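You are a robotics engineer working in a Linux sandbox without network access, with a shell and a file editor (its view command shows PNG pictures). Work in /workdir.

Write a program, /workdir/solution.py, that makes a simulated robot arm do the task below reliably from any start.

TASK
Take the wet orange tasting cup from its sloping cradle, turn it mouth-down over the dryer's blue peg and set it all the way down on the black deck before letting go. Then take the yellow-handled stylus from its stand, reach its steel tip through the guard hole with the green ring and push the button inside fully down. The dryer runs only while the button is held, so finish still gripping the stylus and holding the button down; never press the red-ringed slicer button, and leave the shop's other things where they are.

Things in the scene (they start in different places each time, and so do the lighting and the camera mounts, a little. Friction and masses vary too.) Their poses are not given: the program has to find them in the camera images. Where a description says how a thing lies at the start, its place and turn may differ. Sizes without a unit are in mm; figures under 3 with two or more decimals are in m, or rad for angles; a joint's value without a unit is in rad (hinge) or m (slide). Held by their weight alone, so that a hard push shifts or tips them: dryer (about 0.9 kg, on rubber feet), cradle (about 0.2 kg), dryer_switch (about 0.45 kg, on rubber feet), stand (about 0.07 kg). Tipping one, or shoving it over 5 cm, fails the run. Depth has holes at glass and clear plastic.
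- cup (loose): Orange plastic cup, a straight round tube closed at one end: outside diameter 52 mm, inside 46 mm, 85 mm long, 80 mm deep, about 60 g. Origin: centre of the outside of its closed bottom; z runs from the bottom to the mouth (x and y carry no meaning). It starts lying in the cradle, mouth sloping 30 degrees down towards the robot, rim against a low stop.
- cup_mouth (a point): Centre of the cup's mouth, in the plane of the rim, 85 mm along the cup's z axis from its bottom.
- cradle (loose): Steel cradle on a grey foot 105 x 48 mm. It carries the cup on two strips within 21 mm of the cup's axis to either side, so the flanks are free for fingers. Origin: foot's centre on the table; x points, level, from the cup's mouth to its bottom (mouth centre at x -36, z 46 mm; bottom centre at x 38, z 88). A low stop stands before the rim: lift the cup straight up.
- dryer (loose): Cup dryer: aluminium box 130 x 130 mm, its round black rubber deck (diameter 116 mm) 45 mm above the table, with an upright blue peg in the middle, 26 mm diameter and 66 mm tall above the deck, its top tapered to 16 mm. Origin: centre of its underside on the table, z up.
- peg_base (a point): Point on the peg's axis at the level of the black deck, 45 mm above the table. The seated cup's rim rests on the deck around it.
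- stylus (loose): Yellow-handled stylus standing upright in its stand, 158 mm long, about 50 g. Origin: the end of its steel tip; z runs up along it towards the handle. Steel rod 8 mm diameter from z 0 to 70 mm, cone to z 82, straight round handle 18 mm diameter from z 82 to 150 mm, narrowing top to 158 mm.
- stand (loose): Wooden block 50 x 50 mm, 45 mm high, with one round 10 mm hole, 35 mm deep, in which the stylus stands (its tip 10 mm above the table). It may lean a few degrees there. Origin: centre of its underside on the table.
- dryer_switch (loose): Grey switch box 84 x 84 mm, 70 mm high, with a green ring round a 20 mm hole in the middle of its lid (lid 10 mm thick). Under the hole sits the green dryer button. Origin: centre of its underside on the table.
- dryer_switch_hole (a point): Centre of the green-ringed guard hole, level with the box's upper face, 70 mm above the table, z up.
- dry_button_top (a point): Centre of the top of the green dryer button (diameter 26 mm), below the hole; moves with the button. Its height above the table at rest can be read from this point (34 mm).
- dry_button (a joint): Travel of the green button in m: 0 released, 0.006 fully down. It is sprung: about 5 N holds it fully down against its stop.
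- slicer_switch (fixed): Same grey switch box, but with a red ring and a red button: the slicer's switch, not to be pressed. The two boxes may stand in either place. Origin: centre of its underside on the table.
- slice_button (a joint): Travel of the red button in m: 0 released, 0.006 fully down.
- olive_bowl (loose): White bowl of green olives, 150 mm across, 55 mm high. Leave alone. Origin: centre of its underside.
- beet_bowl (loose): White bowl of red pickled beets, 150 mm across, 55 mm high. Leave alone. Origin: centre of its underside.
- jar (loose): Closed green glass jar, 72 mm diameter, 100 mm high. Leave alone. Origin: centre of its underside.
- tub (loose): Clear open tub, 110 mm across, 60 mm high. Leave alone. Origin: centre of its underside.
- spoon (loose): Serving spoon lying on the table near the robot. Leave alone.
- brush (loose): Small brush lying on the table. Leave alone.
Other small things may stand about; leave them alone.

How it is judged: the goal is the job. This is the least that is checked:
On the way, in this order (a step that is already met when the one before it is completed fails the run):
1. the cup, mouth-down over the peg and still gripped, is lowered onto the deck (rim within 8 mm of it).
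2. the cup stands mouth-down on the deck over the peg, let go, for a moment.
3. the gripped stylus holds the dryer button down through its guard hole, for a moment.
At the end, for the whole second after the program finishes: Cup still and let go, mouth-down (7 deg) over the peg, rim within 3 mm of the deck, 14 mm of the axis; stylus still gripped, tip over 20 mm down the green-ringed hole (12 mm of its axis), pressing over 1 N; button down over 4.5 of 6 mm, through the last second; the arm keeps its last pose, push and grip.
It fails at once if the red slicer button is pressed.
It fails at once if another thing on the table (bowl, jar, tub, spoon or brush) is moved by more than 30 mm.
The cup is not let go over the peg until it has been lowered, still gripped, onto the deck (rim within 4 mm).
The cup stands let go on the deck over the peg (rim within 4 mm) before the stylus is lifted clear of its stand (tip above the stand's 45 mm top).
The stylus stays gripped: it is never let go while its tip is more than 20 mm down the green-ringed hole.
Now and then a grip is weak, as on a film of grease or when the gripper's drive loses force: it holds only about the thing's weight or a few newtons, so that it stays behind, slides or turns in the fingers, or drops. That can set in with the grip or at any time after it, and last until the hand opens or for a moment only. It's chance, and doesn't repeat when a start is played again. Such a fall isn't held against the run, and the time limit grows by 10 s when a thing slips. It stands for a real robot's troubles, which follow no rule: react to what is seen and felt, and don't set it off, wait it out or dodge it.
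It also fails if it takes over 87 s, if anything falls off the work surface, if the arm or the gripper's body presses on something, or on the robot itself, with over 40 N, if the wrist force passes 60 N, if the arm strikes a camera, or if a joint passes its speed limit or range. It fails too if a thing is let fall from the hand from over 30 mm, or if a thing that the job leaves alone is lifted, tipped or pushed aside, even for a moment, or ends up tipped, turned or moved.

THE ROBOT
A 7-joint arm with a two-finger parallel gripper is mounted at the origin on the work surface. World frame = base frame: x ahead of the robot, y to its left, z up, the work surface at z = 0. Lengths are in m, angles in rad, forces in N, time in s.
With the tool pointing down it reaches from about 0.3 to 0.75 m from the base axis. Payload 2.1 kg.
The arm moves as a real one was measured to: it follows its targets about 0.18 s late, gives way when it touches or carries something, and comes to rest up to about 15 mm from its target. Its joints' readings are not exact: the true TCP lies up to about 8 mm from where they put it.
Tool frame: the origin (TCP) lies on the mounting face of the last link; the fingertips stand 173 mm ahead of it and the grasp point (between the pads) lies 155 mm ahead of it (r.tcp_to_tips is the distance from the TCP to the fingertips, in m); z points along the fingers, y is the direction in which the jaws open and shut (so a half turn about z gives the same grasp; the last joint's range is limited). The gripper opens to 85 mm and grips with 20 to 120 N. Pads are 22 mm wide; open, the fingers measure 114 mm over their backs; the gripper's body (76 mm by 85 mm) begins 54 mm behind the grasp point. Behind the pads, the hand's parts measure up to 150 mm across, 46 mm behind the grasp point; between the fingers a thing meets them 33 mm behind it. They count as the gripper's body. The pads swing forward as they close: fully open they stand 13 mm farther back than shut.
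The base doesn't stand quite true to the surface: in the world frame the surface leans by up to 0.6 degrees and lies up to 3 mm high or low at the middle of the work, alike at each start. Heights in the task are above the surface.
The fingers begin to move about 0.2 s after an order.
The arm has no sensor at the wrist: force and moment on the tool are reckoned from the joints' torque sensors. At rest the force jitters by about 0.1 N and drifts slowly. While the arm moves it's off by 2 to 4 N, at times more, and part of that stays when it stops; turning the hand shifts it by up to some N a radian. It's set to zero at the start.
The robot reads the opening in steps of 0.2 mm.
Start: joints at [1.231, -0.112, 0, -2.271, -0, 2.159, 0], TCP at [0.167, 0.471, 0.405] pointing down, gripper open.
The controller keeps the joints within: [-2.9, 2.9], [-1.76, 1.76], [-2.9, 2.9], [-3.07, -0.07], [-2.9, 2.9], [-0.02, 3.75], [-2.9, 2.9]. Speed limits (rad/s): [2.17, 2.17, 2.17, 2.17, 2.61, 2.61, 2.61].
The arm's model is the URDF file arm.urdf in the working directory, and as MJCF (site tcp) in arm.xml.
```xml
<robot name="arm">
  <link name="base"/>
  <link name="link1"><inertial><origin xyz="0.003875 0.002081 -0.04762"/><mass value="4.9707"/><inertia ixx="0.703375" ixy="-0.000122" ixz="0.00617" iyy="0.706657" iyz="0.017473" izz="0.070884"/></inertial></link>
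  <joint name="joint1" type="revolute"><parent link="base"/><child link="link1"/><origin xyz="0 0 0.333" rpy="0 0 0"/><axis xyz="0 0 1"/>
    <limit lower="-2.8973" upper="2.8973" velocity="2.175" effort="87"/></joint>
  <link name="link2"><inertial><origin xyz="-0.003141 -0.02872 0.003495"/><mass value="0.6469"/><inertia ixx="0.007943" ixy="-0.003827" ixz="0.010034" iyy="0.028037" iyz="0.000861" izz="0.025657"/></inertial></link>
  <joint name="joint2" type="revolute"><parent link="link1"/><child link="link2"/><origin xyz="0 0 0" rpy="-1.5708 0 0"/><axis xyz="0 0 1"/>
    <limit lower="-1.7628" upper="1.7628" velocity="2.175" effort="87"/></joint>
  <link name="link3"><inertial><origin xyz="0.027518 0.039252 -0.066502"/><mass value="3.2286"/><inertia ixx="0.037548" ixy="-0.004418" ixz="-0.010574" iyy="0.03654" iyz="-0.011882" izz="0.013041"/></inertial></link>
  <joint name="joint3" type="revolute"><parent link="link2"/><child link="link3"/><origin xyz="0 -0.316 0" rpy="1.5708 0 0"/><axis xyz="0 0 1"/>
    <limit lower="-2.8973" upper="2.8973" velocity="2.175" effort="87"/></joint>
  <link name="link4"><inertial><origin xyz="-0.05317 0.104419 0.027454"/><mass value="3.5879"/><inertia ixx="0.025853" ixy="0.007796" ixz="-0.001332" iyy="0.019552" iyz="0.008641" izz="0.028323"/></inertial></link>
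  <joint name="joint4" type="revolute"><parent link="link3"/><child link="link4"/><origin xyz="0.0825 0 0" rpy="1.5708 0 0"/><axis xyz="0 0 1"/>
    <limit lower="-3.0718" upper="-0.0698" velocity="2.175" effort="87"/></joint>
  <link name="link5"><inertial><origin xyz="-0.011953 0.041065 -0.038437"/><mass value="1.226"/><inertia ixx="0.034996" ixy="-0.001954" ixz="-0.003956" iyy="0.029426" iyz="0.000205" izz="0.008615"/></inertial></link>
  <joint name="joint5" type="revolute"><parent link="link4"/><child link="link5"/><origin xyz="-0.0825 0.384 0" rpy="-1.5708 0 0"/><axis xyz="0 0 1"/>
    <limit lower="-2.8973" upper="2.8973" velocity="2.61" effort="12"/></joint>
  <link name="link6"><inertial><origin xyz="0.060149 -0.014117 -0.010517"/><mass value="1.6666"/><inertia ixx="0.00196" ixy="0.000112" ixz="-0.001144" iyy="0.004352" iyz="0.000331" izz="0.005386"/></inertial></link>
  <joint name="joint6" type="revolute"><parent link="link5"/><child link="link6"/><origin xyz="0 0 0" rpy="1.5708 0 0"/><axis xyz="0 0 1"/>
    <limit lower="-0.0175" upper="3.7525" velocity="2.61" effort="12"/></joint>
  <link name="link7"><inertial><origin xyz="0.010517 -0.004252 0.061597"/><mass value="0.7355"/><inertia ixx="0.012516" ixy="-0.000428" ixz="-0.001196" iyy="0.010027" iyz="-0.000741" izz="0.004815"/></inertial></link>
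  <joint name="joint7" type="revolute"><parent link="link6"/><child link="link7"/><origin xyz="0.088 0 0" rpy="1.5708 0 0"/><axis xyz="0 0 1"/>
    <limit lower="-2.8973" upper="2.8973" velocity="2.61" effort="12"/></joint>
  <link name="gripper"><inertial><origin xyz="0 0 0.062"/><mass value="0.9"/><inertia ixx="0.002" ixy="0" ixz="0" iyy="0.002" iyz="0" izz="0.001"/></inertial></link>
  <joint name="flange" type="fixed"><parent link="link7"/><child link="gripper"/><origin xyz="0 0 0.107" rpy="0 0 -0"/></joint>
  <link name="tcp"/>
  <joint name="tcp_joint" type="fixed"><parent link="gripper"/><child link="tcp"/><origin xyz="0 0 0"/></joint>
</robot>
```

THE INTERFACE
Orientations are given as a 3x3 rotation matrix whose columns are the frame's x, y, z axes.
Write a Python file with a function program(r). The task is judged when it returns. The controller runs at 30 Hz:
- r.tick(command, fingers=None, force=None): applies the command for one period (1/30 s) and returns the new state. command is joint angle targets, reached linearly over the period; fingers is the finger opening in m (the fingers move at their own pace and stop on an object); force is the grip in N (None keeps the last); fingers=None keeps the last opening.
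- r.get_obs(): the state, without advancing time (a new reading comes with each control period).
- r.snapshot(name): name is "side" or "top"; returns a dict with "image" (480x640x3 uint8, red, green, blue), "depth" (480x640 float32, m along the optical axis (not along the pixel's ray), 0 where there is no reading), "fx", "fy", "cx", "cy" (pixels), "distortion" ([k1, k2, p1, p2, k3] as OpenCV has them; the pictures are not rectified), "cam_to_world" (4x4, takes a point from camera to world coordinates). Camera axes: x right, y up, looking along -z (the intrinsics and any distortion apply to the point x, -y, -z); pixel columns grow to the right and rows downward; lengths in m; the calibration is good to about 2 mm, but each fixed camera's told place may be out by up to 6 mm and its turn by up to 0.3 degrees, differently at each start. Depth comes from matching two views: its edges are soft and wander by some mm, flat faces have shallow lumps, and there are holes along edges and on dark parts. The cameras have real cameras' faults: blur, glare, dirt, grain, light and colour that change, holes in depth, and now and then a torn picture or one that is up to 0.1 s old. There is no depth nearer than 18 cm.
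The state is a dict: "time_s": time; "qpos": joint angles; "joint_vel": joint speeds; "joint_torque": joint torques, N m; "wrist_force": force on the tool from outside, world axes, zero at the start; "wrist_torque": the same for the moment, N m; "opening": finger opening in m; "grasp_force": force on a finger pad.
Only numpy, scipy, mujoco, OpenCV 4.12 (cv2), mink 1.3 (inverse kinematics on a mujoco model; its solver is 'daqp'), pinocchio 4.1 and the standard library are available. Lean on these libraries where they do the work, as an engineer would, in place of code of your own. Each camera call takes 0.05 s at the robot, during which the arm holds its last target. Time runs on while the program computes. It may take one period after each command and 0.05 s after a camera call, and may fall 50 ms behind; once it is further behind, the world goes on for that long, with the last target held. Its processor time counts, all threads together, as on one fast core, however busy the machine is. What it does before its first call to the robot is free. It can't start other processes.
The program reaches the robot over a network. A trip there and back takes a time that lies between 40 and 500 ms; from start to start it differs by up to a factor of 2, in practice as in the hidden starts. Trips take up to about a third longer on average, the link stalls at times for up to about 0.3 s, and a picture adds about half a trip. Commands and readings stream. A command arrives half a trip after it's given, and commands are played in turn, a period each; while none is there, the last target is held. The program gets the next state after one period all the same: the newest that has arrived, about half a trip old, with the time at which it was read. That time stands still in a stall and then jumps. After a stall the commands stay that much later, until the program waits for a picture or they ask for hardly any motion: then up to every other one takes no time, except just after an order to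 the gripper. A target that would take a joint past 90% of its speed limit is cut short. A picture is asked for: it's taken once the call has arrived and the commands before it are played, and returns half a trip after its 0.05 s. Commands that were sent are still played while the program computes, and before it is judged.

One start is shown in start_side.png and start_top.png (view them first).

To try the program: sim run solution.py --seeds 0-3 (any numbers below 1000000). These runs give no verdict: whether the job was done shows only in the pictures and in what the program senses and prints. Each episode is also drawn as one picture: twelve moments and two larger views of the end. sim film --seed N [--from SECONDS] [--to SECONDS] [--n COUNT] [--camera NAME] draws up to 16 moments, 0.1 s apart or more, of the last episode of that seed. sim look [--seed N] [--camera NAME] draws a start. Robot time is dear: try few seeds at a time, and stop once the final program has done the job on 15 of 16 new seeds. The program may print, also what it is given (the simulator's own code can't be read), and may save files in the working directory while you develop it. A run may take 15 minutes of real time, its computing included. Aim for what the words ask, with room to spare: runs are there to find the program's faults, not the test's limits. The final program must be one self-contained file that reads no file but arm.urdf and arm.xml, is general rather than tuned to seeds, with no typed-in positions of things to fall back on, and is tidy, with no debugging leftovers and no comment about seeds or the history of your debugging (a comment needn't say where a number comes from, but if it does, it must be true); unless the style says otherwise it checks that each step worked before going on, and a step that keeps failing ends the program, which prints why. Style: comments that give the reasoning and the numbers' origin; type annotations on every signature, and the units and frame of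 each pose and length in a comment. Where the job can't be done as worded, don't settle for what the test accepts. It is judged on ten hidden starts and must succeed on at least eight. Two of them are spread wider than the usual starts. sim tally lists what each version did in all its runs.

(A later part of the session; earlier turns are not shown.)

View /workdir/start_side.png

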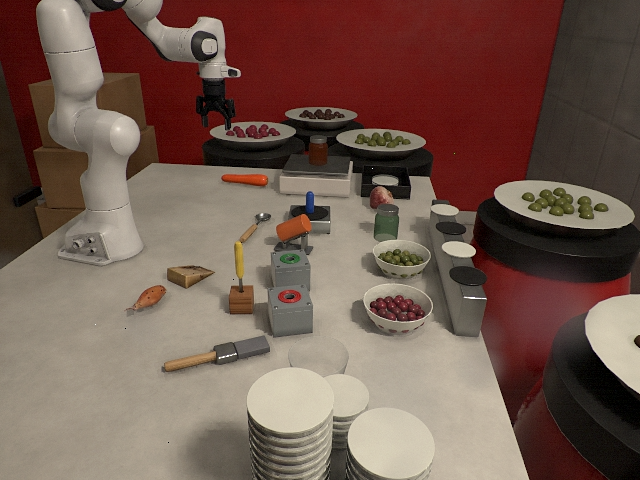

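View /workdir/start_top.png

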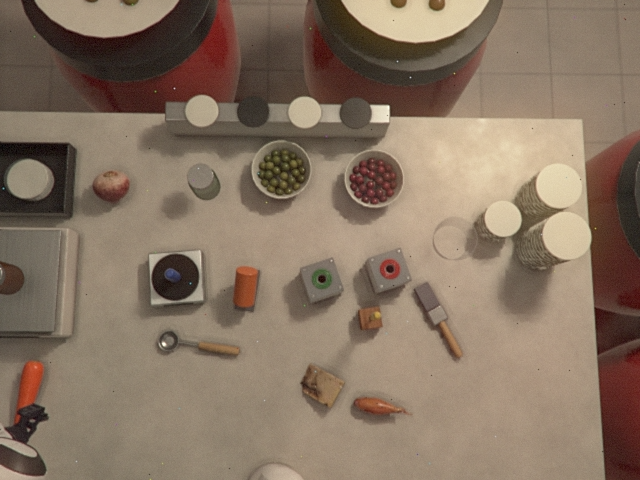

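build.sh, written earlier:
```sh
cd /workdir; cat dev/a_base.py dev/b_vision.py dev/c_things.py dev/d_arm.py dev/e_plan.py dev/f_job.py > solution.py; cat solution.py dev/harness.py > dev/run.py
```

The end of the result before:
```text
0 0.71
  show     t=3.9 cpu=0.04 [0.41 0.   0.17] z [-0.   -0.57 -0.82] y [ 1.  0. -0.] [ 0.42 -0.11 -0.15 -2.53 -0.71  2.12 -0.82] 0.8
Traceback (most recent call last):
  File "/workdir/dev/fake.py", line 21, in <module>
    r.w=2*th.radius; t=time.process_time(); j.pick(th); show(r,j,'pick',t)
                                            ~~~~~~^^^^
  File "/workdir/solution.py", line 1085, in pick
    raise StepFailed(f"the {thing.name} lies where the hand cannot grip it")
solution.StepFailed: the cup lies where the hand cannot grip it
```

```bash
cd /workdir; python - <<'E'
s=open('dev/e_plan.py').read()
s=s.replace('''        sides = [np.array([np.cos(a), np.sin(a), 0]) for a in np.arange(24) * np.pi / 12]
    else:
        sides = [np.array([*down[:2], 0])]
    for side in sides:
        y = np.cross(side, down if len(sides) > 1 else UP)
''','''        sides = [np.array([np.cos(a), np.sin(a), 0]) for a in np.arange(24) * np.pi / 12]
    else:
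        sides = [UP, -UP]
    for side in sides:
        y = np.cross(side, down)
''')
open('dev/e_plan.py','w').write(s)
E
sh dev/build.sh; wc -l solution.py dev/[a-f]_*.py; OMP_NUM_THREADS=1 python dev/fake.py
```

```text
  1278 solution.py
    85 dev/a_base.py
   249 dev/b_vision.py
   207 dev/c_things.py
   226 dev/d_arm.py
    27 dev/e_ex3.py
    95 dev/e_plan.py
   416 dev/f_job.py
  2583 total
0 0.67
  show     t=3.9 cpu=0.04 [0.41 0.   0.17] z [-0.   -0.57 -0.82] y [ 1.  0. -0.] [ 0.42 -0.11 -0.15 -2.53 -0.71  2.12 -0.82] 0.8
  pick     t=10.3 cpu=0.07 [0.62 0.05 0.16] z [-0.26 -0.06 -0.97] y [ 0.22 -0.97 -0.  ] [ 0.09  0.53 -0.01 -1.58 -0.03  1.87 -0.14] 1.17
  line     t=14.0 cpu=0.10 [0.52 0.28 0.19] z [ 0.48 -0.52 -0.71] y [-0.73 -0.68 -0.  ] [ 0.96  0.25 -0.23 -2.08 -0.89  2.14  2.14] 1.33
  show     t=21.3 cpu=0.15 [ 0.38 -0.15  0.13] z [ 0.5   0.29 -0.82] y [-0.5   0.87 -0.  ] [-0.67 -0.2   0.15 -2.8   1.26  2.57  0.99] 1.33
  pick     t=28.3 cpu=0.09 [ 0.44 -0.12  0.21] z [ 0.  0. -1.] y [ 0.26 -0.97 -0.  ] [-0.27 -0.19  0.   -2.46  0.01  2.27 -0.54] 1.58
  line     t=30.1 cpu=0.07 [ 0.54 -0.27  0.21] z [ 0. -0. -1.] y [ 0.26 -0.97  0.  ] [-0.47  0.22  0.   -1.95  0.    2.18 -0.73] 1.58
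1 0.68
  show     t=3.9 cpu=0.04 [0.4  0.   0.17] z [ 0.   -0.57 -0.82] y [1. 0. 0.] [ 0.43 -0.14 -0.14 -2.57 -0.71  2.12 -0.81] 0.81
  pick     t=10.1 cpu=0.06 [0.58 0.06 0.16] z [-0.25 -0.   -0.97] y [ 0.01 -1.    0.  ] [ 0.08  0.41  0.01 -1.78  0.03  1.94  0.07] 1.18
  line     t=13.6 cpu=0.10 [0.52 0.33 0.19] z [ 0.36 -0.61 -0.71] y [-0.86 -0.51 -0.  ] [ 0.99  0.45 -0.2  -1.76 -0.7   1.89  2.18] 1.31
  show     t=20.8 cpu=0.13 [ 0.34 -0.24  0.17] z [ 0.5   0.29 -0.82] y [-0.5   0.87  0.  ] [-1.01 -0.22  0.15 -2.69  0.95  2.34  1.02] 1.49
  pick     t=27.6 cpu=0.07 [ 0.4  -0.21  0.22] z [ 0. -0. -1.] y [-0.26  0.97 -0.  ] [-0.5  -0.19  0.   -2.46  0.    2.27  2.38] 1.49
  line     t=29.3 cpu=0.06 [ 0.52 -0.1   0.21] z [ 0.  0. -1.] y [-0.26  0.97 -0.  ] [-0.2   0.01  0.   -2.23  0.01  2.25  2.67] 1.49
2 0.7
  show     t=3.9 cpu=0.04 [0.4  0.01 0.17] z [ 0.   -0.57 -0.82] y [1. 0. 0.] [ 0.44 -0.16 -0.14 -2.58 -0.71  2.11 -0.8 ] 0.8
  pick     t=10.4 cpu=0.06 [0.6  0.01 0.16] z [-0.25  0.1  -0.96] y [-0.39 -0.92  0.  ] [-0.05  0.45  0.03 -1.72  0.1   1.92  0.33] 1.24
  line     t=13.9 cpu=0.10 [0.56 0.25 0.19] z [-0.1  -0.7  -0.71] y [-0.99  0.14  0.  ] [ 0.73  0.7  -0.14 -1.33 -0.46  1.48  2.4 ] 1.3
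  show     t=21.0 cpu=0.14 [ 0.37 -0.23  0.13] z [ 0.5   0.29 -0.82] y [-0.5   0.87  0.  ] [-0.97 -0.08  0.2  -2.65  1.09  2.45  0.94] 1.37
  pick     t=28.0 cpu=0.08 [ 0.4  -0.14  0.22] z [-0.   -0.01 -1.  ] y [ 0.26 -0.97  0.01] [-0.34 -0.29 -0.   -2.55 -0.01  2.27 -0.6 ] 1.43
  line     t=30.2 cpu=0.07 [ 0.62 -0.3   0.21] z [ 0. -0. -1.] y [-0. -1.  0.] [-0.46  0.47  0.   -1.57  0.    2.05 -0.47] 1.43
3 1.05
  show     t=3.9 cpu=0.07 [0.46 0.04 0.13] z [-0.   -0.57 -0.82] y [ 1.  0. -0.] [ 0.5   0.11 -0.18 -2.38 -0.69  2.17 -0.77] 0.71
  pick     t=10.2 cpu=0.07 [ 0.48 -0.04  0.16] z [-0.26  0.07 -0.96] y [-0.27 -0.96  0.  ] [-0.12  0.14  0.01 -2.17  0.05  2.06  0.13] 1.22
  line     t=13.7 cpu=0.17 [0.58 0.25 0.19] z [-0.01 -0.71 -0.71] y [-1.    0.01  0.  ] [ 0.75  0.7  -0.16 -1.35 -0.52  1.56  2.3 ] 1.34
  show     t=20.5 cpu=0.20 [ 0.41 -0.22  0.13] z [ 0.5   0.29 -0.82] y [-0.5   0.87  0.  ] [-0.87 -0.03  0.22 -2.6   1.13  2.52  1.  ] 1.43
  pick     t=27.6 cpu=0.13 [ 0.5  -0.16  0.22] z [ 0.   -0.01 -1.  ] y [ 0.26 -0.97  0.01] [-0.3   0.01 -0.   -2.22 -0.01  2.24 -0.57] 1.43
  line     t=29.1 cpu=0.07 [ 0.61 -0.12  0.21] z [-0. -0. -1.] y [-0. -1.  0.] [-0.2   0.29 -0.   -1.84 -0.    2.15 -0.2 ] 1.43
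4 0.74
  show     t=3.9 cpu=0.04 [0.41 0.01 0.17] z [-0.   -0.57 -0.82] y [ 1.  0. -0.] [ 0.43 -0.11 -0.14 -2.53 -0.7   2.11 -0.82] 0.81
  pick     t=10.3 cpu=0.08 [ 0.62 -0.01  0.16] z [-0.25  0.06 -0.97] y [-0.25 -0.97  0.  ] [-0.05  0.52  0.02 -1.61  0.05  1.88  0.19] 1.18
  line     t=13.6 cpu=0.12 [0.65 0.23 0.19] z [ 0.01 -0.71 -0.71] y [-1.   -0.01  0.  ] [ 0.68  0.89 -0.18 -1.03 -0.52  1.5   2.17] 1.31
  show     t=20.6 cpu=0.05 [0.41 0.   0.17] z [-0.   -0.57 -0.82] y [-1. -0.  0.] [ 0.42 -0.12 -0.14 -2.54 -0.71  2.12  2.32] 1.31
  pick     t=26.6 cpu=0.07 [ 0.5  -0.09  0.22] z [ 0.  0. -1.] y [-0.26  0.97 -0.  ] [-0.18 -0.05  0.   -2.29  0.01  2.26  2.69] 1.31
  line     t=31.2 cpu=0.08 [ 0.61 -0.15  0.21] z [ 0. -0. -1.] y [ 0. -1.  0.] [-0.26  0.3   0.   -1.83  0.    2.14 -0.26] 1.37
5 0.76
  show     t=3.6 cpu=0.05 [0.39 0.11 0.13] z [-0.   -0.57 -0.82] y [ 1.  0. -0.] [ 0.67  0.04 -0.15 -2.46 -0.6   2.1  -0.65] 0.7
  pick     t=9.9 cpu=0.05 [ 0.54 -0.01  0.16] z [-0.25  0.1  -0.96] y [-0.38 -0.93  0.  ] [-0.08  0.28  0.03 -1.98  0.09  2.02  0.28] 1.23
  line     t=13.3 cpu=0.11 [0.6  0.28 0.19] z [-0.09 -0.7  -0.71] y [-0.99  0.13  0.  ] [ 0.72  0.96 -0.16 -0.87 -0.45  1.32  2.3 ] 1.34
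Traceback (most recent call last):
  File "/workdir/dev/fake.py", line 24, in <module>
    if th is CUP: j.poses['cup']=j.arm.hand@j.in_hand; j.let_go(th); j.arm.move(shifted(j.arm.hand,.04*UP))
                                                       ~~~~~~~~^^^^
  File "/workdir/solution.py", line 1062, in let_go
    arm.move(arm.hand @ pose_of(-STAND_OFF * UP))
    ~~~~~~~~^^^^^^^^^^^^^^^^^^^^^^^^^^^^^^^^^^^^^
  File "/workdir/solution.py", line 742, in move
    return self.follow(self.kinematics.path(self.q, self.nearby(hand, self.q)), speed, stop)
                                                    ~~~~~~~~~~~^^^^^^^^^^^^^^
  File "/workdir/solution.py", line 689, in nearby
    raise StepFailed("the pose is out of the arm's reach")
solution.StepFailed: the pose is out of the arm's reach
```

```bash
cd /workdir; mv dev/e_ex3.py dev/x_ex3.py; python - <<'E'
s=open('dev/d_arm.py').read()
a=s.index("    def cramped("); b=s.index("    def path(")
s=s[:a]+'''    def slack(self, q: Array) -> float:
        """How far (rad) joint angles are from a limit, from full stretch or from self-contact."""
        self.state.update(q)
        low, high = self.model.jnt_range.T
        # The forearm meets the shoulder when the wrist is about 0.2 m from the base's axis; the elbow
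        # moves the wrist 0.3 m a radian. The hand nears the forearm as joint 6 closes.
        folded = (np.hypot(*self.state.data.body("link5").xpos[:2]) - 0.23) / 0.3
        return float(min((q - low).min() - 0.03, (high - q).min() - 0.03, folded, -0.7 - q[3], q[5] - 0.9))

'''+s[b:]
s=s.replace("q is None or self.cramped(q)","q is None or self.slack(q) < 0")
s=s.replace('''        """Comfortable joint angles (rad) for a hand pose, or None."""''','''        """Joint angles (rad) for a hand pose that leave room for moves close by, or None."""''')
s=s.replace("q is None or self.kinematics.cramped(q)","q is None or self.kinematics.slack(q) < 0.15")
open('dev/d_arm.py','w').write(s)
s=open('dev/e_plan.py').read()
a=s.index("def effort("); b=s.index("def crowding(")
s=s[:a]+'''def effort(q: Array, start: Array) -> float:
    """A cost for joint angles (rad): the way there from `start`, a wound-up last joint, and a nearly
    straight elbow (joint 4) or wrist (joint 6 near pi), where small moves take large turns."""
    return float(0.25 * np.abs(q - start).max() + 0.12 * q[6] ** 2 + max(q[3] + 1.6, 0) + 2 * max(q[5] - 2.8, 0))


'''+s[b:]
open('dev/e_plan.py','w').write(s)
E
sh dev/build.sh; OMP_NUM_THREADS=1 python dev/fake.py
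```

```text
0 0.66
  show     t=3.9 cpu=0.04 [0.41 0.   0.17] z [-0.   -0.57 -0.82] y [ 1.  0. -0.] [ 0.42 -0.11 -0.15 -2.53 -0.71  2.12 -0.82] 0.8
  pick     t=10.3 cpu=0.06 [0.62 0.05 0.16] z [-0.26 -0.06 -0.97] y [ 0.22 -0.97 -0.  ] [ 0.09  0.53 -0.01 -1.58 -0.03  1.87 -0.14] 1.17
  line     t=14.0 cpu=0.10 [0.52 0.28 0.19] z [ 0.48 -0.52 -0.71] y [-0.73 -0.68 -0.  ] [ 0.96  0.25 -0.23 -2.08 -0.89  2.14  2.14] 1.33
  show     t=21.3 cpu=0.15 [ 0.38 -0.15  0.13] z [ 0.5   0.29 -0.82] y [-0.5   0.87 -0.  ] [-0.67 -0.2   0.15 -2.8   1.26  2.57  0.99] 1.33
  pick     t=28.3 cpu=0.09 [ 0.44 -0.12  0.21] z [ 0.  0. -1.] y [ 0.26 -0.97 -0.  ] [-0.27 -0.19  0.   -2.46  0.01  2.27 -0.54] 1.58
  line     t=30.1 cpu=0.07 [ 0.54 -0.27  0.21] z [ 0. -0. -1.] y [ 0.26 -0.97  0.  ] [-0.47  0.22  0.   -1.95  0.    2.18 -0.73] 1.58
1 0.67
  show     t=3.9 cpu=0.04 [0.4  0.   0.17] z [ 0.   -0.57 -0.82] y [1. 0. 0.] [ 0.43 -0.14 -0.14 -2.57 -0.71  2.12 -0.81] 0.81
  pick     t=10.1 cpu=0.06 [0.58 0.06 0.16] z [-0.25 -0.   -0.97] y [ 0.01 -1.    0.  ] [ 0.08  0.41  0.01 -1.78  0.03  1.94  0.07] 1.18
  line     t=13.6 cpu=0.10 [0.52 0.33 0.19] z [ 0.36 -0.61 -0.71] y [-0.86 -0.51 -0.  ] [ 0.99  0.45 -0.2  -1.76 -0.7   1.89  2.18] 1.31
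  show     t=20.8 cpu=0.13 [ 0.34 -0.24  0.17] z [ 0.5   0.29 -0.82] y [-0.5   0.87  0.  ] [-1.01 -0.22  0.15 -2.69  0.95  2.34  1.02] 1.49
  pick     t=28.1 cpu=0.08 [ 0.4  -0.21  0.22] z [ 0. -0. -1.] y [ 0.26 -0.97  0.  ] [-0.5  -0.19  0.   -2.46  0.    2.27 -0.76] 1.49
  line     t=29.9 cpu=0.06 [ 0.52 -0.1   0.21] z [ 0.  0. -1.] y [ 0.26 -0.97  0.  ] [-0.2   0.01  0.   -2.23  0.01  2.25 -0.47] 1.49
2 0.67
  show     t=3.9 cpu=0.04 [0.4  0.01 0.17] z [ 0.   -0.57 -0.82] y [1. 0. 0.] [ 0.44 -0.16 -0.14 -2.58 -0.71  2.11 -0.8 ] 0.8
  pick     t=10.4 cpu=0.06 [0.6  0.01 0.16] z [-0.25  0.1  -0.96] y [-0.39 -0.92  0.  ] [-0.05  0.45  0.03 -1.72  0.1   1.92  0.33] 1.24
  line     t=13.7 cpu=0.10 [0.56 0.25 0.19] z [ 0.09 -0.7  -0.71] y [-0.99 -0.12  0.  ] [ 0.8   0.55 -0.17 -1.58 -0.58  1.69  2.29] 1.3
  show     t=20.6 cpu=0.12 [ 0.37 -0.23  0.13] z [ 0.5   0.29 -0.82] y [-0.5   0.87  0.  ] [-0.97 -0.08  0.2  -2.65  1.09  2.45  0.94] 1.45
  pick     t=27.6 cpu=0.08 [ 0.4  -0.14  0.22] z [-0.   -0.01 -1.  ] y [ 0.26 -0.97  0.01] [-0.34 -0.29 -0.   -2.55 -0.01  2.27 -0.6 ] 1.45
  line     t=29.9 cpu=0.07 [ 0.62 -0.3   0.21] z [ 0. -0. -1.] y [-0. -1.  0.] [-0.46  0.47  0.   -1.57  0.    2.05 -0.47] 1.45
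3 0.71
  show     t=3.9 cpu=0.04 [0.46 0.04 0.13] z [-0.   -0.57 -0.82] y [ 1.  0. -0.] [ 0.5   0.11 -0.18 -2.38 -0.69  2.17 -0.77] 0.71
  pick     t=10.2 cpu=0.05 [ 0.48 -0.04  0.16] z [-0.26  0.07 -0.96] y [-0.27 -0.96  0.  ] [-0.12  0.14  0.01 -2.17  0.05  2.06  0.13] 1.22
  line     t=13.4 cpu=0.10 [0.58 0.24 0.19] z [ 0.5  -0.5  -0.71] y [-0.71 -0.7  -0.  ] [ 0.86  0.31 -0.26 -2.02 -0.94  2.23  2.05] 1.25
  show     t=20.6 cpu=0.13 [ 0.41 -0.22  0.13] z [ 0.5   0.29 -0.82] y [-0.5   0.87  0.  ] [-0.87 -0.03  0.22 -2.6   1.13  2.52  1.  ] 1.29
  pick     t=27.7 cpu=0.08 [ 0.5  -0.16  0.22] z [ 0.   -0.01 -1.  ] y [ 0.26 -0.97  0.01] [-0.3   0.01 -0.   -2.22 -0.01  2.24 -0.57] 1.42
  line     t=29.2 cpu=0.07 [ 0.61 -0.12  0.21] z [-0. -0. -1.] y [-0. -1.  0.] [-0.2   0.29 -0.   -1.84 -0.    2.15 -0.2 ] 1.42
4 0.73
  show     t=3.9 cpu=0.04 [0.41 0.01 0.17] z [-0.   -0.57 -0.82] y [ 1.  0. -0.] [ 0.43 -0.11 -0.14 -2.53 -0.7   2.11 -0.82] 0.81
  pick     t=10.3 cpu=0.06 [ 0.62 -0.01  0.16] z [-0.25  0.06 -0.97] y [-0.25 -0.97  0.  ] [-0.05  0.52  0.02 -1.61  0.05  1.88  0.19] 1.18
  line     t=13.4 cpu=0.11 [0.64 0.23 0.19] z [ 0.36 -0.61 -0.71] y [-0.86 -0.51 -0.  ] [ 0.77  0.54 -0.23 -1.66 -0.75  2.04  2.01] 1.26
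  show     t=21.6 cpu=0.05 [0.41 0.   0.17] z [-0.   -0.57 -0.82] y [ 1.  0. -0.] [ 0.42 -0.12 -0.14 -2.54 -0.71  2.12 -0.82] 1.38
  pick     t=27.6 cpu=0.07 [ 0.5  -0.09  0.22] z [ 0.  0. -1.] y [ 0.26 -0.97  0.  ] [-0.18 -0.05  0.   -2.29  0.01  2.26 -0.45] 1.38
  line     t=29.2 cpu=0.07 [ 0.61 -0.15  0.21] z [ 0. -0. -1.] y [ 0. -1.  0.] [-0.26  0.3   0.   -1.83  0.    2.14 -0.26] 1.38
5 0.69
  show     t=3.6 cpu=0.05 [0.39 0.11 0.13] z [-0.   -0.57 -0.82] y [ 1.  0. -0.] [ 0.67  0.04 -0.15 -2.46 -0.6   2.1  -0.65] 0.7
  pick     t=9.9 cpu=0.05 [ 0.54 -0.01  0.16] z [-0.25  0.1  -0.96] y [-0.38 -0.93  0.  ] [-0.08  0.28  0.03 -1.98  0.09  2.02  0.28] 1.23
  line     t=13.0 cpu=0.10 [0.6  0.28 0.19] z [ 0.27 -0.65 -0.71] y [-0.92 -0.39  0.  ] [ 0.84  0.58 -0.2  -1.57 -0.67  1.85  2.12] 1.26
  show     t=20.0 cpu=0.14 [ 0.36 -0.14  0.13] z [ 0.29  0.5  -0.82] y [-0.87  0.5   0.  ] [-0.85 -0.12  0.18 -2.68  0.85  2.25  0.76] 1.41
  pick     t=26.7 cpu=0.07 [ 0.42 -0.08  0.21] z [-0. -0. -1.] y [ 0.26 -0.97  0.  ] [-0.2  -0.29 -0.   -2.55  0.    2.28 -0.47] 1.41
  line     t=29.0 cpu=0.07 [ 0.57 -0.32  0.21] z [ 0. -0. -1.] y [ 0.26 -0.97  0.  ] [-0.52  0.39  0.   -1.7   0.    2.1  -0.79] 1.41
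6 0.72
  show     t=3.6 cpu=0.04 [0.37 0.09 0.13] z [-0.   -0.57 -0.82] y [ 1.  0. -0.] [ 0.66 -0.03 -0.15 -2.54 -0.62  2.11 -0.63] 0.7
  pick     t=9.7 cpu=0.05 [ 0.55 -0.01  0.16] z [-0.25  0.05 -0.97] y [-0.19 -0.98  0.  ] [-0.05  0.3   0.01 -1.93  0.04  2.    0.13] 1.17
  line     t=13.2 cpu=0.09 [0.55 0.25 0.19] z [ 0.23 -0.67 -0.71] y [-0.95 -0.33  0.  ] [ 0.85  0.45 -0.19 -1.77 -0.68  1.85  2.23] 1.29
  show     t=20.1 cpu=0.09 [ 0.41 -0.25  0.17] z [ 0.29  0.5  -0.82] y [-0.87  0.5   0.  ] [-0.95  0.08  0.16 -2.31  0.68  2.1   0.86] 1.42
  pick     t=27.1 cpu=0.07 [ 0.44 -0.19  0.22] z [ 0. -0. -1.] y [ 0.26 -0.97  0.  ] [-0.41 -0.13  0.   -2.38  0.    2.27 -0.67] 1.42
  line     t=28.8 cpu=0.06 [ 0.52 -0.31  0.21] z [ 0. -0. -1.] y [ 0.26 -0.97  0.  ] [-0.55  0.24  0.   -1.91  0.    2.17 -0.81] 1.42
7 0.77
  show     t=4.3 cpu=0.05 [ 0.49 -0.08  0.13] z [-0.   -0.57 -0.82] y [ 1.  0. -0.] [ 0.27  0.13 -0.21 -2.36 -0.8   2.29 -0.91] 0.8
  pick     t=10.3 cpu=0.08 [0.57 0.03 0.16] z [-0.24 -0.07 -0.97] y [ 0.28 -0.96 -0.  ] [ 0.08  0.37 -0.01 -1.83 -0.05  1.97 -0.2 ] 1.11
  line     t=13.9 cpu=0.12 [0.59 0.26 0.19] z [ 0.62 -0.34 -0.71] y [-0.48 -0.88  0.  ] [ 0.86  0.24 -0.32 -2.14 -1.12  2.49  1.96] 1.3
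  show     t=21.4 cpu=0.15 [ 0.38 -0.19  0.13] z [ 0.5   0.29 -0.82] y [-0.5   0.87 -0.  ] [-0.84 -0.13  0.18 -2.72  1.16  2.5   0.96] 1.3
  pick     t=28.4 cpu=0.08 [ 0.44 -0.13  0.22] z [ 0.   -0.01 -1.  ] y [ 0.26 -0.97  0.01] [-0.3  -0.19 -0.   -2.45 -0.    2.27 -0.57] 1.46
  line     t=30.0 cpu=0.07 [ 0.57 -0.18  0.21] z [ 0. -0. -1.] y [-0. -1.  0.] [-0.32  0.2   0.   -1.96  0.    2.18 -0.32] 1.46
```

```bash
cd /workdir; rm data/ex1_0.33774.pkl; time sim run dev/run.py --seeds 0,4
```

```text
seed 0: ran (48.32 s, 2.45 s of it while the program computed)
  peaks (forces smoothed over 0.04 s; joint_speed as a share of its limit): {'wrist_N': 12.24, 'joint_speed': 0.59}
  printed:
    [  2.2]  locate cup [563.5  33.4  45. ] ax[57.7 11.2 29.8]
    [  2.2]  locate stylus [ 440.1 -116.2    8.9] ax[-0.1 -0.1 89.9]
    [  2.2] peg [519.8 276.8  45. ] hole [ 537.6 -266.2   70. ] delay 0.34
    [  5.5] calib [-0.7  0.6 -5.8] at [414.1   4.7 163.4] ax[ -0.  -34.5 -55.5]
    [ 11.1]  correct [0.8 0.7 0.2]
    [ 11.1]  trim [0.8 0.7 0.2] [618.   45.8  81.2] ax[-14.8  -3.3 -74.8] q [0.09, 0.63, -0.01, -1.62, -0.03, 2.0, -0.13]
    [ 11.9]  fingers 51.0 gf 62 F [ 4.5 -6.3 -3.4]
    [ 14.0]  held cup [564.9  34.3 120.7] ax[58.2 11.2 29.3] vs exp [0.6 0.2 0.5] 0.7deg 40 1.00 open 51.0 gf 62 F [ 4.9 -5.4 -3. ]
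    [ 18.6]  held cup [519.  277.8 120.3] ax[ 1.  -1.  88.6] vs exp [-0.5  1.3 -1.3] 1.0deg 50 1.00 open 51.0 gf 62 F [  2.2 -13.5   3.5]
    [ 20.9]  lower True [ 0.  -0.3 -1. ] F [  3.6 -11.2   4.7]
    [ 22.1]  lower False [0.2 0.1 3.8] F [  1.7 -10.8   7.8]
    [ 22.8]  held cup [519.6 277.1  43.4] ax[-0.   0.  89.9] vs exp [-0.  -0.2  0.7] 0.5deg 47 1.00 open 51.0 gf 62 F [  1.7 -10.8   7.8]
    [ 23.8]  fingers 84.9 gf 0 F [  3.5 -10.4   5. ]
    The cup stands on the deck.
    [ 30.1] calib [-1.  -0.3 -5.4] at [ 380.4 -146.9  129.2] ax[ 29.5  16.6 -55.3]
    [ 35.5]  trim [ 0.2 -0.5 -0. ] [ 440.  -116.4  139.9] ax[  0.1   0.1 -89.9] q [-0.27, -0.06, 0.0, -2.52, 0.01, 2.47, -0.54]
    [ 36.3]  fingers 16.3 gf 78 F [ 6.2 -3.8 -0.9]
    [ 38.5]  held stylus [ 445.4 -114.2   82.7] ax[-3.1 -0.9 86.8] vs exp [ 5.2  1.4 -1.6] 3.1deg 41 0.82 open 16.3 gf 78 F [ 5.4 -6.1 -0.3]
    [ 40.9]  held stylus [ 534.  -265.2   83.9] ax[ 3.4 -0.1 86.6] vs exp [-5.3  0.   2.5] 3.4deg 49 1.00 open 16.3 gf 78 F [ 5.4 -5.5 -2.4]
    [ 42.1]  correct [-0.2  1.6  0.4]
    [ 42.4]  held stylus [ 537.2 -264.6   82.1] ax[ 0.2 -0.  89.8] vs exp [-0.3  0.  -0.2] 0.2deg 53 1.00 open 16.3 gf 78 F [ 5.5 -4.6 -2.3]
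    [ 44.4]  lower True [ 0.4  1.2 -0.1] F [ 5.1 -5.5 -1.2]
    [ 44.7]  held stylus [ 539.3 -265.    39.9] ax[-1.3 -0.  88.7] vs exp [ 1.4 -0.  -2. ] 1.3deg 31 0.62 open 16.3 gf 78 F [ 5.1 -5.6 -1.1]
    [ 46.7]  held stylus [ 533.5 -264.2   27.3] ax[ 2.8 -0.2 87.2] vs exp [-3.3  0.  -0.4] 2.6deg 29 0.64 open 16.3 gf 79 F [ 5.1 -6.  11.5]
    The dryer's button is held down.
    [ 46.7] end F [ 5.1 -6.  11.5]
    key 0.33774
seed 4: ran (42.74 s, 2.19 s of it while the program computed)
  peaks (forces smoothed over 0.04 s; joint_speed as a share of its limit): {'wrist_N': 11.43, 'joint_speed': 0.62}
  printed:
    [  1.8]  locate cup [562.6   7.9  46.1] ax[ 57.  -12.5  30. ]
    [  1.8]  locate stylus [500.1 -87.    9.8] ax[-0.3 -0.  89.7]
    [  1.8] peg [645.4 230.7  45. ] hole [ 609.2 -153.    70. ] delay 0.26
    [  4.8] calib [-4.4  2.2 -4.4] at [410.   11.6 165. ] ax[  0.  -34.5 -55.5]
    [  9.0]  trim [0.9 0.3 0.1] [616.7  -6.1  82.4] ax[-14.5   3.7 -75. ] q [-0.05, 0.62, 0.02, -1.62, 0.05, 2.0, 0.18]
    [  9.8]  fingers 51.0 gf 62 F [ 4.6  6.3 -0.7]
    [ 11.8]  held cup [564.    9.2 121.2] ax[ 56.2 -12.3  30.9] vs exp [ 0.5 -0.1 -0.4] 0.7deg 46 1.00 open 51.0 gf 62 F [2.4 7.2 0.5]
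    [ 15.6]  held cup [644.8 231.2 119.6] ax[ 1.  -1.7 88. ] vs exp [ 0.1  0.4 -2.3] 1.5deg 46 0.87 open 51.0 gf 62 F [ 5.7  8.3 -2.8]
    [ 17.8]  lower True [-0.3 -0.2 -0.8] F [ 4.5  7.5 -2.8]
    [ 18.9]  lower False [ 0.2 -0.1  4.6] F [ 3.7  6.3 -0. ]
    [ 19.4]  held cup [644.6 232.3  44.8] ax[ 0.7 -1.4 88.4] vs exp [-1.   1.3  1.2] 1.2deg 46 0.94 open 51.0 gf 63 F [ 3.7  6.2 -0.1]
    [ 20.3]  fingers 84.9 gf 0 F [ 5.2  6.5 -3. ]
    The cup stands on the deck.
    [ 25.9] calib [-4.9  1.1 -4.4] at [ 469.  -236.7  128.9] ax[ 29.5  16.7 -55.3]
    [ 31.0]  trim [ 0.2 -0.7 -0.2] [499.5 -87.  140.8] ax[  0.3   0.  -89.7] q [-0.18, 0.08, 0.0, -2.34, 0.01, 2.43, -0.46]
    [ 31.7]  fingers 16.3 gf 78 F [ 1.1  7.5 -2.2]
    [ 33.8]  held stylus [499.9 -86.5  85. ] ax[-0.1 -0.  89.9] vs exp [-0.1 -0.  -0.1] 0.2deg 49 1.00 open 17.5 gf 15 F [-0.3  4.5 -0.7]
    [ 35.8]  held stylus [ 611.6 -152.4   80.1] ax[-0.  0. 90.] vs exp [ 0.1 -0.  -0.8] 0.0deg 45 0.90 open 17.5 gf 15 F [ 1.3  5.7 -0.1]
    [ 36.8]  correct [0.1 1.2 0.1]
    [ 37.1]  held stylus [ 609.5 -151.8   82.5] ax[-0.3 -0.  89.7] vs exp [0.4 0.  0.4] 0.4deg 48 0.96 open 17.5 gf 15 F [ 1.8  5.7 -0.4]
    [ 39.1]  lower True [ 0.1  0.4 -0.4] F [ 2.1  5.  -0.6]
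    [ 39.3]  held stylus [ 610.  -152.4   40.9] ax[-0.5 -0.1 89.5] vs exp [ 0.7 -0.  -0.8] 0.5deg 36 0.73 open 17.5 gf 15 F [ 1.7  5.  -0.7]
    [ 41.2]  held stylus [ 608.6 -152.6   27.6] ax[ 1.3 -0.  88.7] vs exp [-1.8  0.   3.2] 1.3deg 27 0.61 open 16.3 gf 79 F [ 1.3  5.4 12.1]
    The dryer's button is held down.
    [ 41.2] end F [ 1.3  5.4 12.1]
    key 0.35379
seed 0 drawn, picture: /workdir/pics/film_16_0.png
seed 4 drawn, picture: /workdir/pics/film_16_4.png
2 run

real	1m2.769s
user	0m0.033s
sys	0m0.004s
```

View /workdir/pics/film_16_0.png

```bash
cd /workdir; cat > dev/vr.py <<'E'
import sys,pickle; sys.path.insert(0,'.')
from solution import *
exec('def draw'+open('dev/t1.py').read().split('def draw')[1].split('if __name__')[0])
np.set_printoptions(precision=1,suppress=True,linewidth=200)
def load(key):
    sh,log,fits=pickle.load(open(f'data/run_{key}.pkl','rb'))
    sh=[(n,o,dict(x,depth=x['depth'].astype(np.float32)/1e4)) for n,o,x in sh]
    S=survey({n:[x for m,o,x in sh[:6] if m==n] for n in('top','side')}); return sh,log,fits,S
def views_of(sh,S,k,n,hand,o):
    V=[View(S.cameras[m],[x]) for m,_,x in sh[k-n:k]]
    if hand is not None:
        for v in V: v.cover([apply(hand,corners(b)) for b in hand_boxes(o['opening'])])
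    return V
if __name__=='__main__':
  tiles=[]
  for key in sys.argv[1:]:
    sh,log,fits,S=load(key)
    for k,n,name,hand,exp,pose,o in fits[2:]:
        if k>len(sh): break
        th=CUP if name=='cup' else STYLUS
        for v in views_of(sh,S,k,n,hand,o):
            im=draw(v,th.parts,pose,40,4,c=[0,0,.05]); cv2.putText(im,f"{key} {o['time_s']:.1f}",(2,14),0,.5,(0,255,0)); tiles.append(im)
  while len(tiles)%6: tiles.append(tiles[0]*0)
  cv2.imwrite('pics/vr.png',np.vstack([np.hstack(tiles[i:i+6]) for i in range(0,len(tiles),6)]))
E
python dev/vr.py 0.33774 0.35379; python - <<'E'
import pickle,numpy as np
sh,log,fits=pickle.load(open('/workdir/data/run_0.35379.pkl','rb'))
for c,o,f in log:
    if 31<o['time_s']<33.5 or o['time_s']>39.5: print(round(o['time_s'],2),round(o['opening']*1e3,1),round(o['grasp_force'],1),o['wrist_force'][2].round(1),end=' | ')
E
```

View /workdir/pics/vr.png

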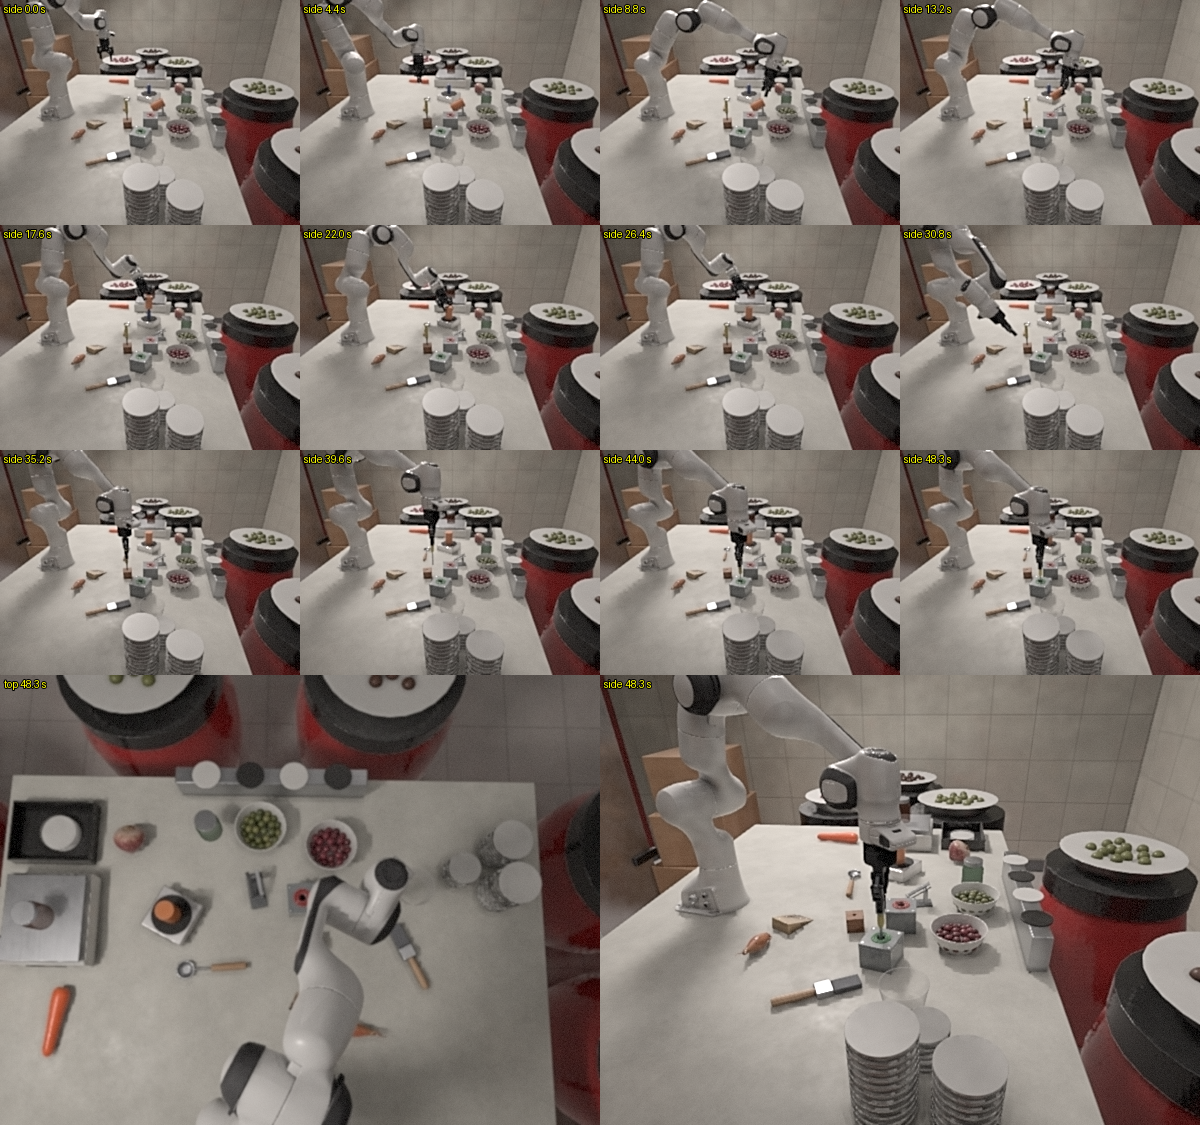

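```text
31.02 51.0 0.0 -1.7 | 31.05 51.0 0.0 -1.6 | 31.08 51.0 0.0 -1.7 | 31.11 51.0 0.0 -1.6 | 31.15 51.0 0.0 -1.5 | 31.18 51.0 0.0 -1.6 | 31.23 51.0 0.0 -1.5 | 31.25 51.0 0.0 -1.6 | 31.28 51.0 0.0 -1.6 | 31.32 51.0 0.0 -1.6 | 31.35 51.0 0.0 -1.6 | 31.39 48.6 0.0 -1.6 | 31.42 45.2 0.0 -1.7 | 31.45 40.3 0.0 -1.7 | 31.49 34.1 0.0 -1.7 | 31.52 30.3 0.0 -1.6 | 31.55 25.3 0.0 -1.7 | 31.59 19.0 0.4 -1.4 | 31.62 16.3 79.4 1.6 | 31.65 16.3 77.9 -1.8 | 31.68 16.3 77.9 -2.2 | 31.73 16.3 77.9 -2.2 | 31.75 16.3 77.9 -2.3 | 31.77 16.3 77.9 -2.1 | 31.82 16.3 77.9 -2.1 | 31.85 16.6 59.8 -2.4 | 31.88 17.3 22.7 -2.2 | 31.92 17.5 17.3 -2.3 | 31.95 17.5 15.8 -2.2 | 31.98 17.5 15.4 -2.6 | 32.02 17.5 15.3 -2.5 | 32.05 17.5 15.3 -2.4 | 32.09 17.5 15.3 -2.8 | 32.12 17.5 15.3 -3.1 | 32.15 17.5 15.3 -3.3 | 32.17 17.5 15.3 -3.1 | 32.22 17.5 15.3 -3.1 | 32.24 17.5 15.3 -3.3 | 32.29 17.5 15.3 -3.9 | 32.32 17.5 15.3 -4.0 | 32.35 17.5 15.3 -4.4 | 32.38 17.5 15.3 -4.2 | 32.42 17.5 15.3 -4.2 | 32.44 17.5 15.3 -3.9 | 32.48 17.5 15.3 -3.5 | 32.52 17.5 15.3 -3.8 | 32.56 17.5 15.3 -2.8 | 32.58 17.5 15.3 -3.1 | 32.62 17.5 15.3 -2.3 | 32.65 17.5 15.3 -1.8 | 32.68 17.5 15.3 -1.2 | 32.72 17.5 15.3 -0.8 | 32.76 17.5 15.3 -0.4 | 32.79 17.5 15.3 -0.2 | 32.83 17.5 15.3 -0.3 | 32.85 17.5 15.3 -0.1 | 32.88 17.5 15.3 0.0 | 32.92 17.5 15.3 0.1 | 32.94 17.5 15.3 -0.0 | 32.98 17.5 15.3 -0.3 | 33.01 17.5 15.3 -0.4 | 33.05 17.5 15.3 -0.4 | 33.08 17.5 15.3 -0.5 | 33.12 17.5 15.3 -0.5 | 33.15 17.5 15.3 -0.6 | 33.19 17.5 15.3 -0.9 | 33.23 17.5 15.3 -0.8 | 33.25 17.5 15.3 -0.8 | 33.28 17.5 15.3 -0.9 | 33.32 17.5 15.3 -0.7 | 33.35 17.5 15.3 -0.7 | 33.39 17.5 15.3 -0.8 | 33.42 17.5 15.3 -0.9 | 33.45 17.5 15.3 -0.8 | 33.48 17.5 15.3 -0.8 | 39.52 17.5 15.3 -0.8 | 39.55 17.5 15.3 -0.8 | 39.59 17.5 15.3 -0.8 | 39.62 17.5 15.3 -0.9 | 39.66 17.5 15.3 -0.8 | 39.68 17.5 15.3 -0.7 | 39.73 17.5 15.3 -0.6 | 39.75 17.5 15.3 -0.8 | 39.78 17.5 15.3 -0.5 | 39.83 17.5 15.3 -0.6 | 39.86 17.5 15.3 -0.5 | 39.88 17.5 15.3 -0.9 | 39.92 17.5 15.3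 -0.7 | 39.96 17.5 15.3 -0.6 | 39.99 17.5 15.3 -0.4 | 40.02 17.5 15.3 -0.1 | 40.05 17.5 15.3 -0.1 | 40.09 17.5 15.3 1.0 | 40.12 17.5 15.2 1.2 | 40.16 17.5 15.2 1.2 | 40.19 17.5 15.1 1.3 | 40.19 17.5 15.1 1.3 | 40.19 17.5 15.1 1.3 | 40.19 17.5 15.1 1.3 | 40.33 17.5 15.1 1.2 | 40.36 17.5 15.1 1.2 | 40.4 17.5 15.1 1.0 | 40.42 17.5 15.1 1.3 | 40.45 17.5 15.1 1.2 | 40.49 17.5 15.1 1.3 | 40.52 17.5 15.1 1.8 | 40.56 17.5 15.1 2.0 | 40.6 17.5 15.1 2.5 | 40.63 16.3 77.9 2.9 | 40.66 16.3 77.8 3.4 | 40.69 16.3 77.8 4.4 | 40.73 16.3 77.9 5.0 | 40.76 16.3 79.7 17.5 | 40.79 16.3 78.4 9.0 | 40.83 16.3 78.7 12.0 | 40.85 16.3 78.7 12.0 | 40.89 16.3 78.7 12.0 | 40.92 16.3 78.7 11.9 | 40.96 16.3 78.7 12.1 |
```

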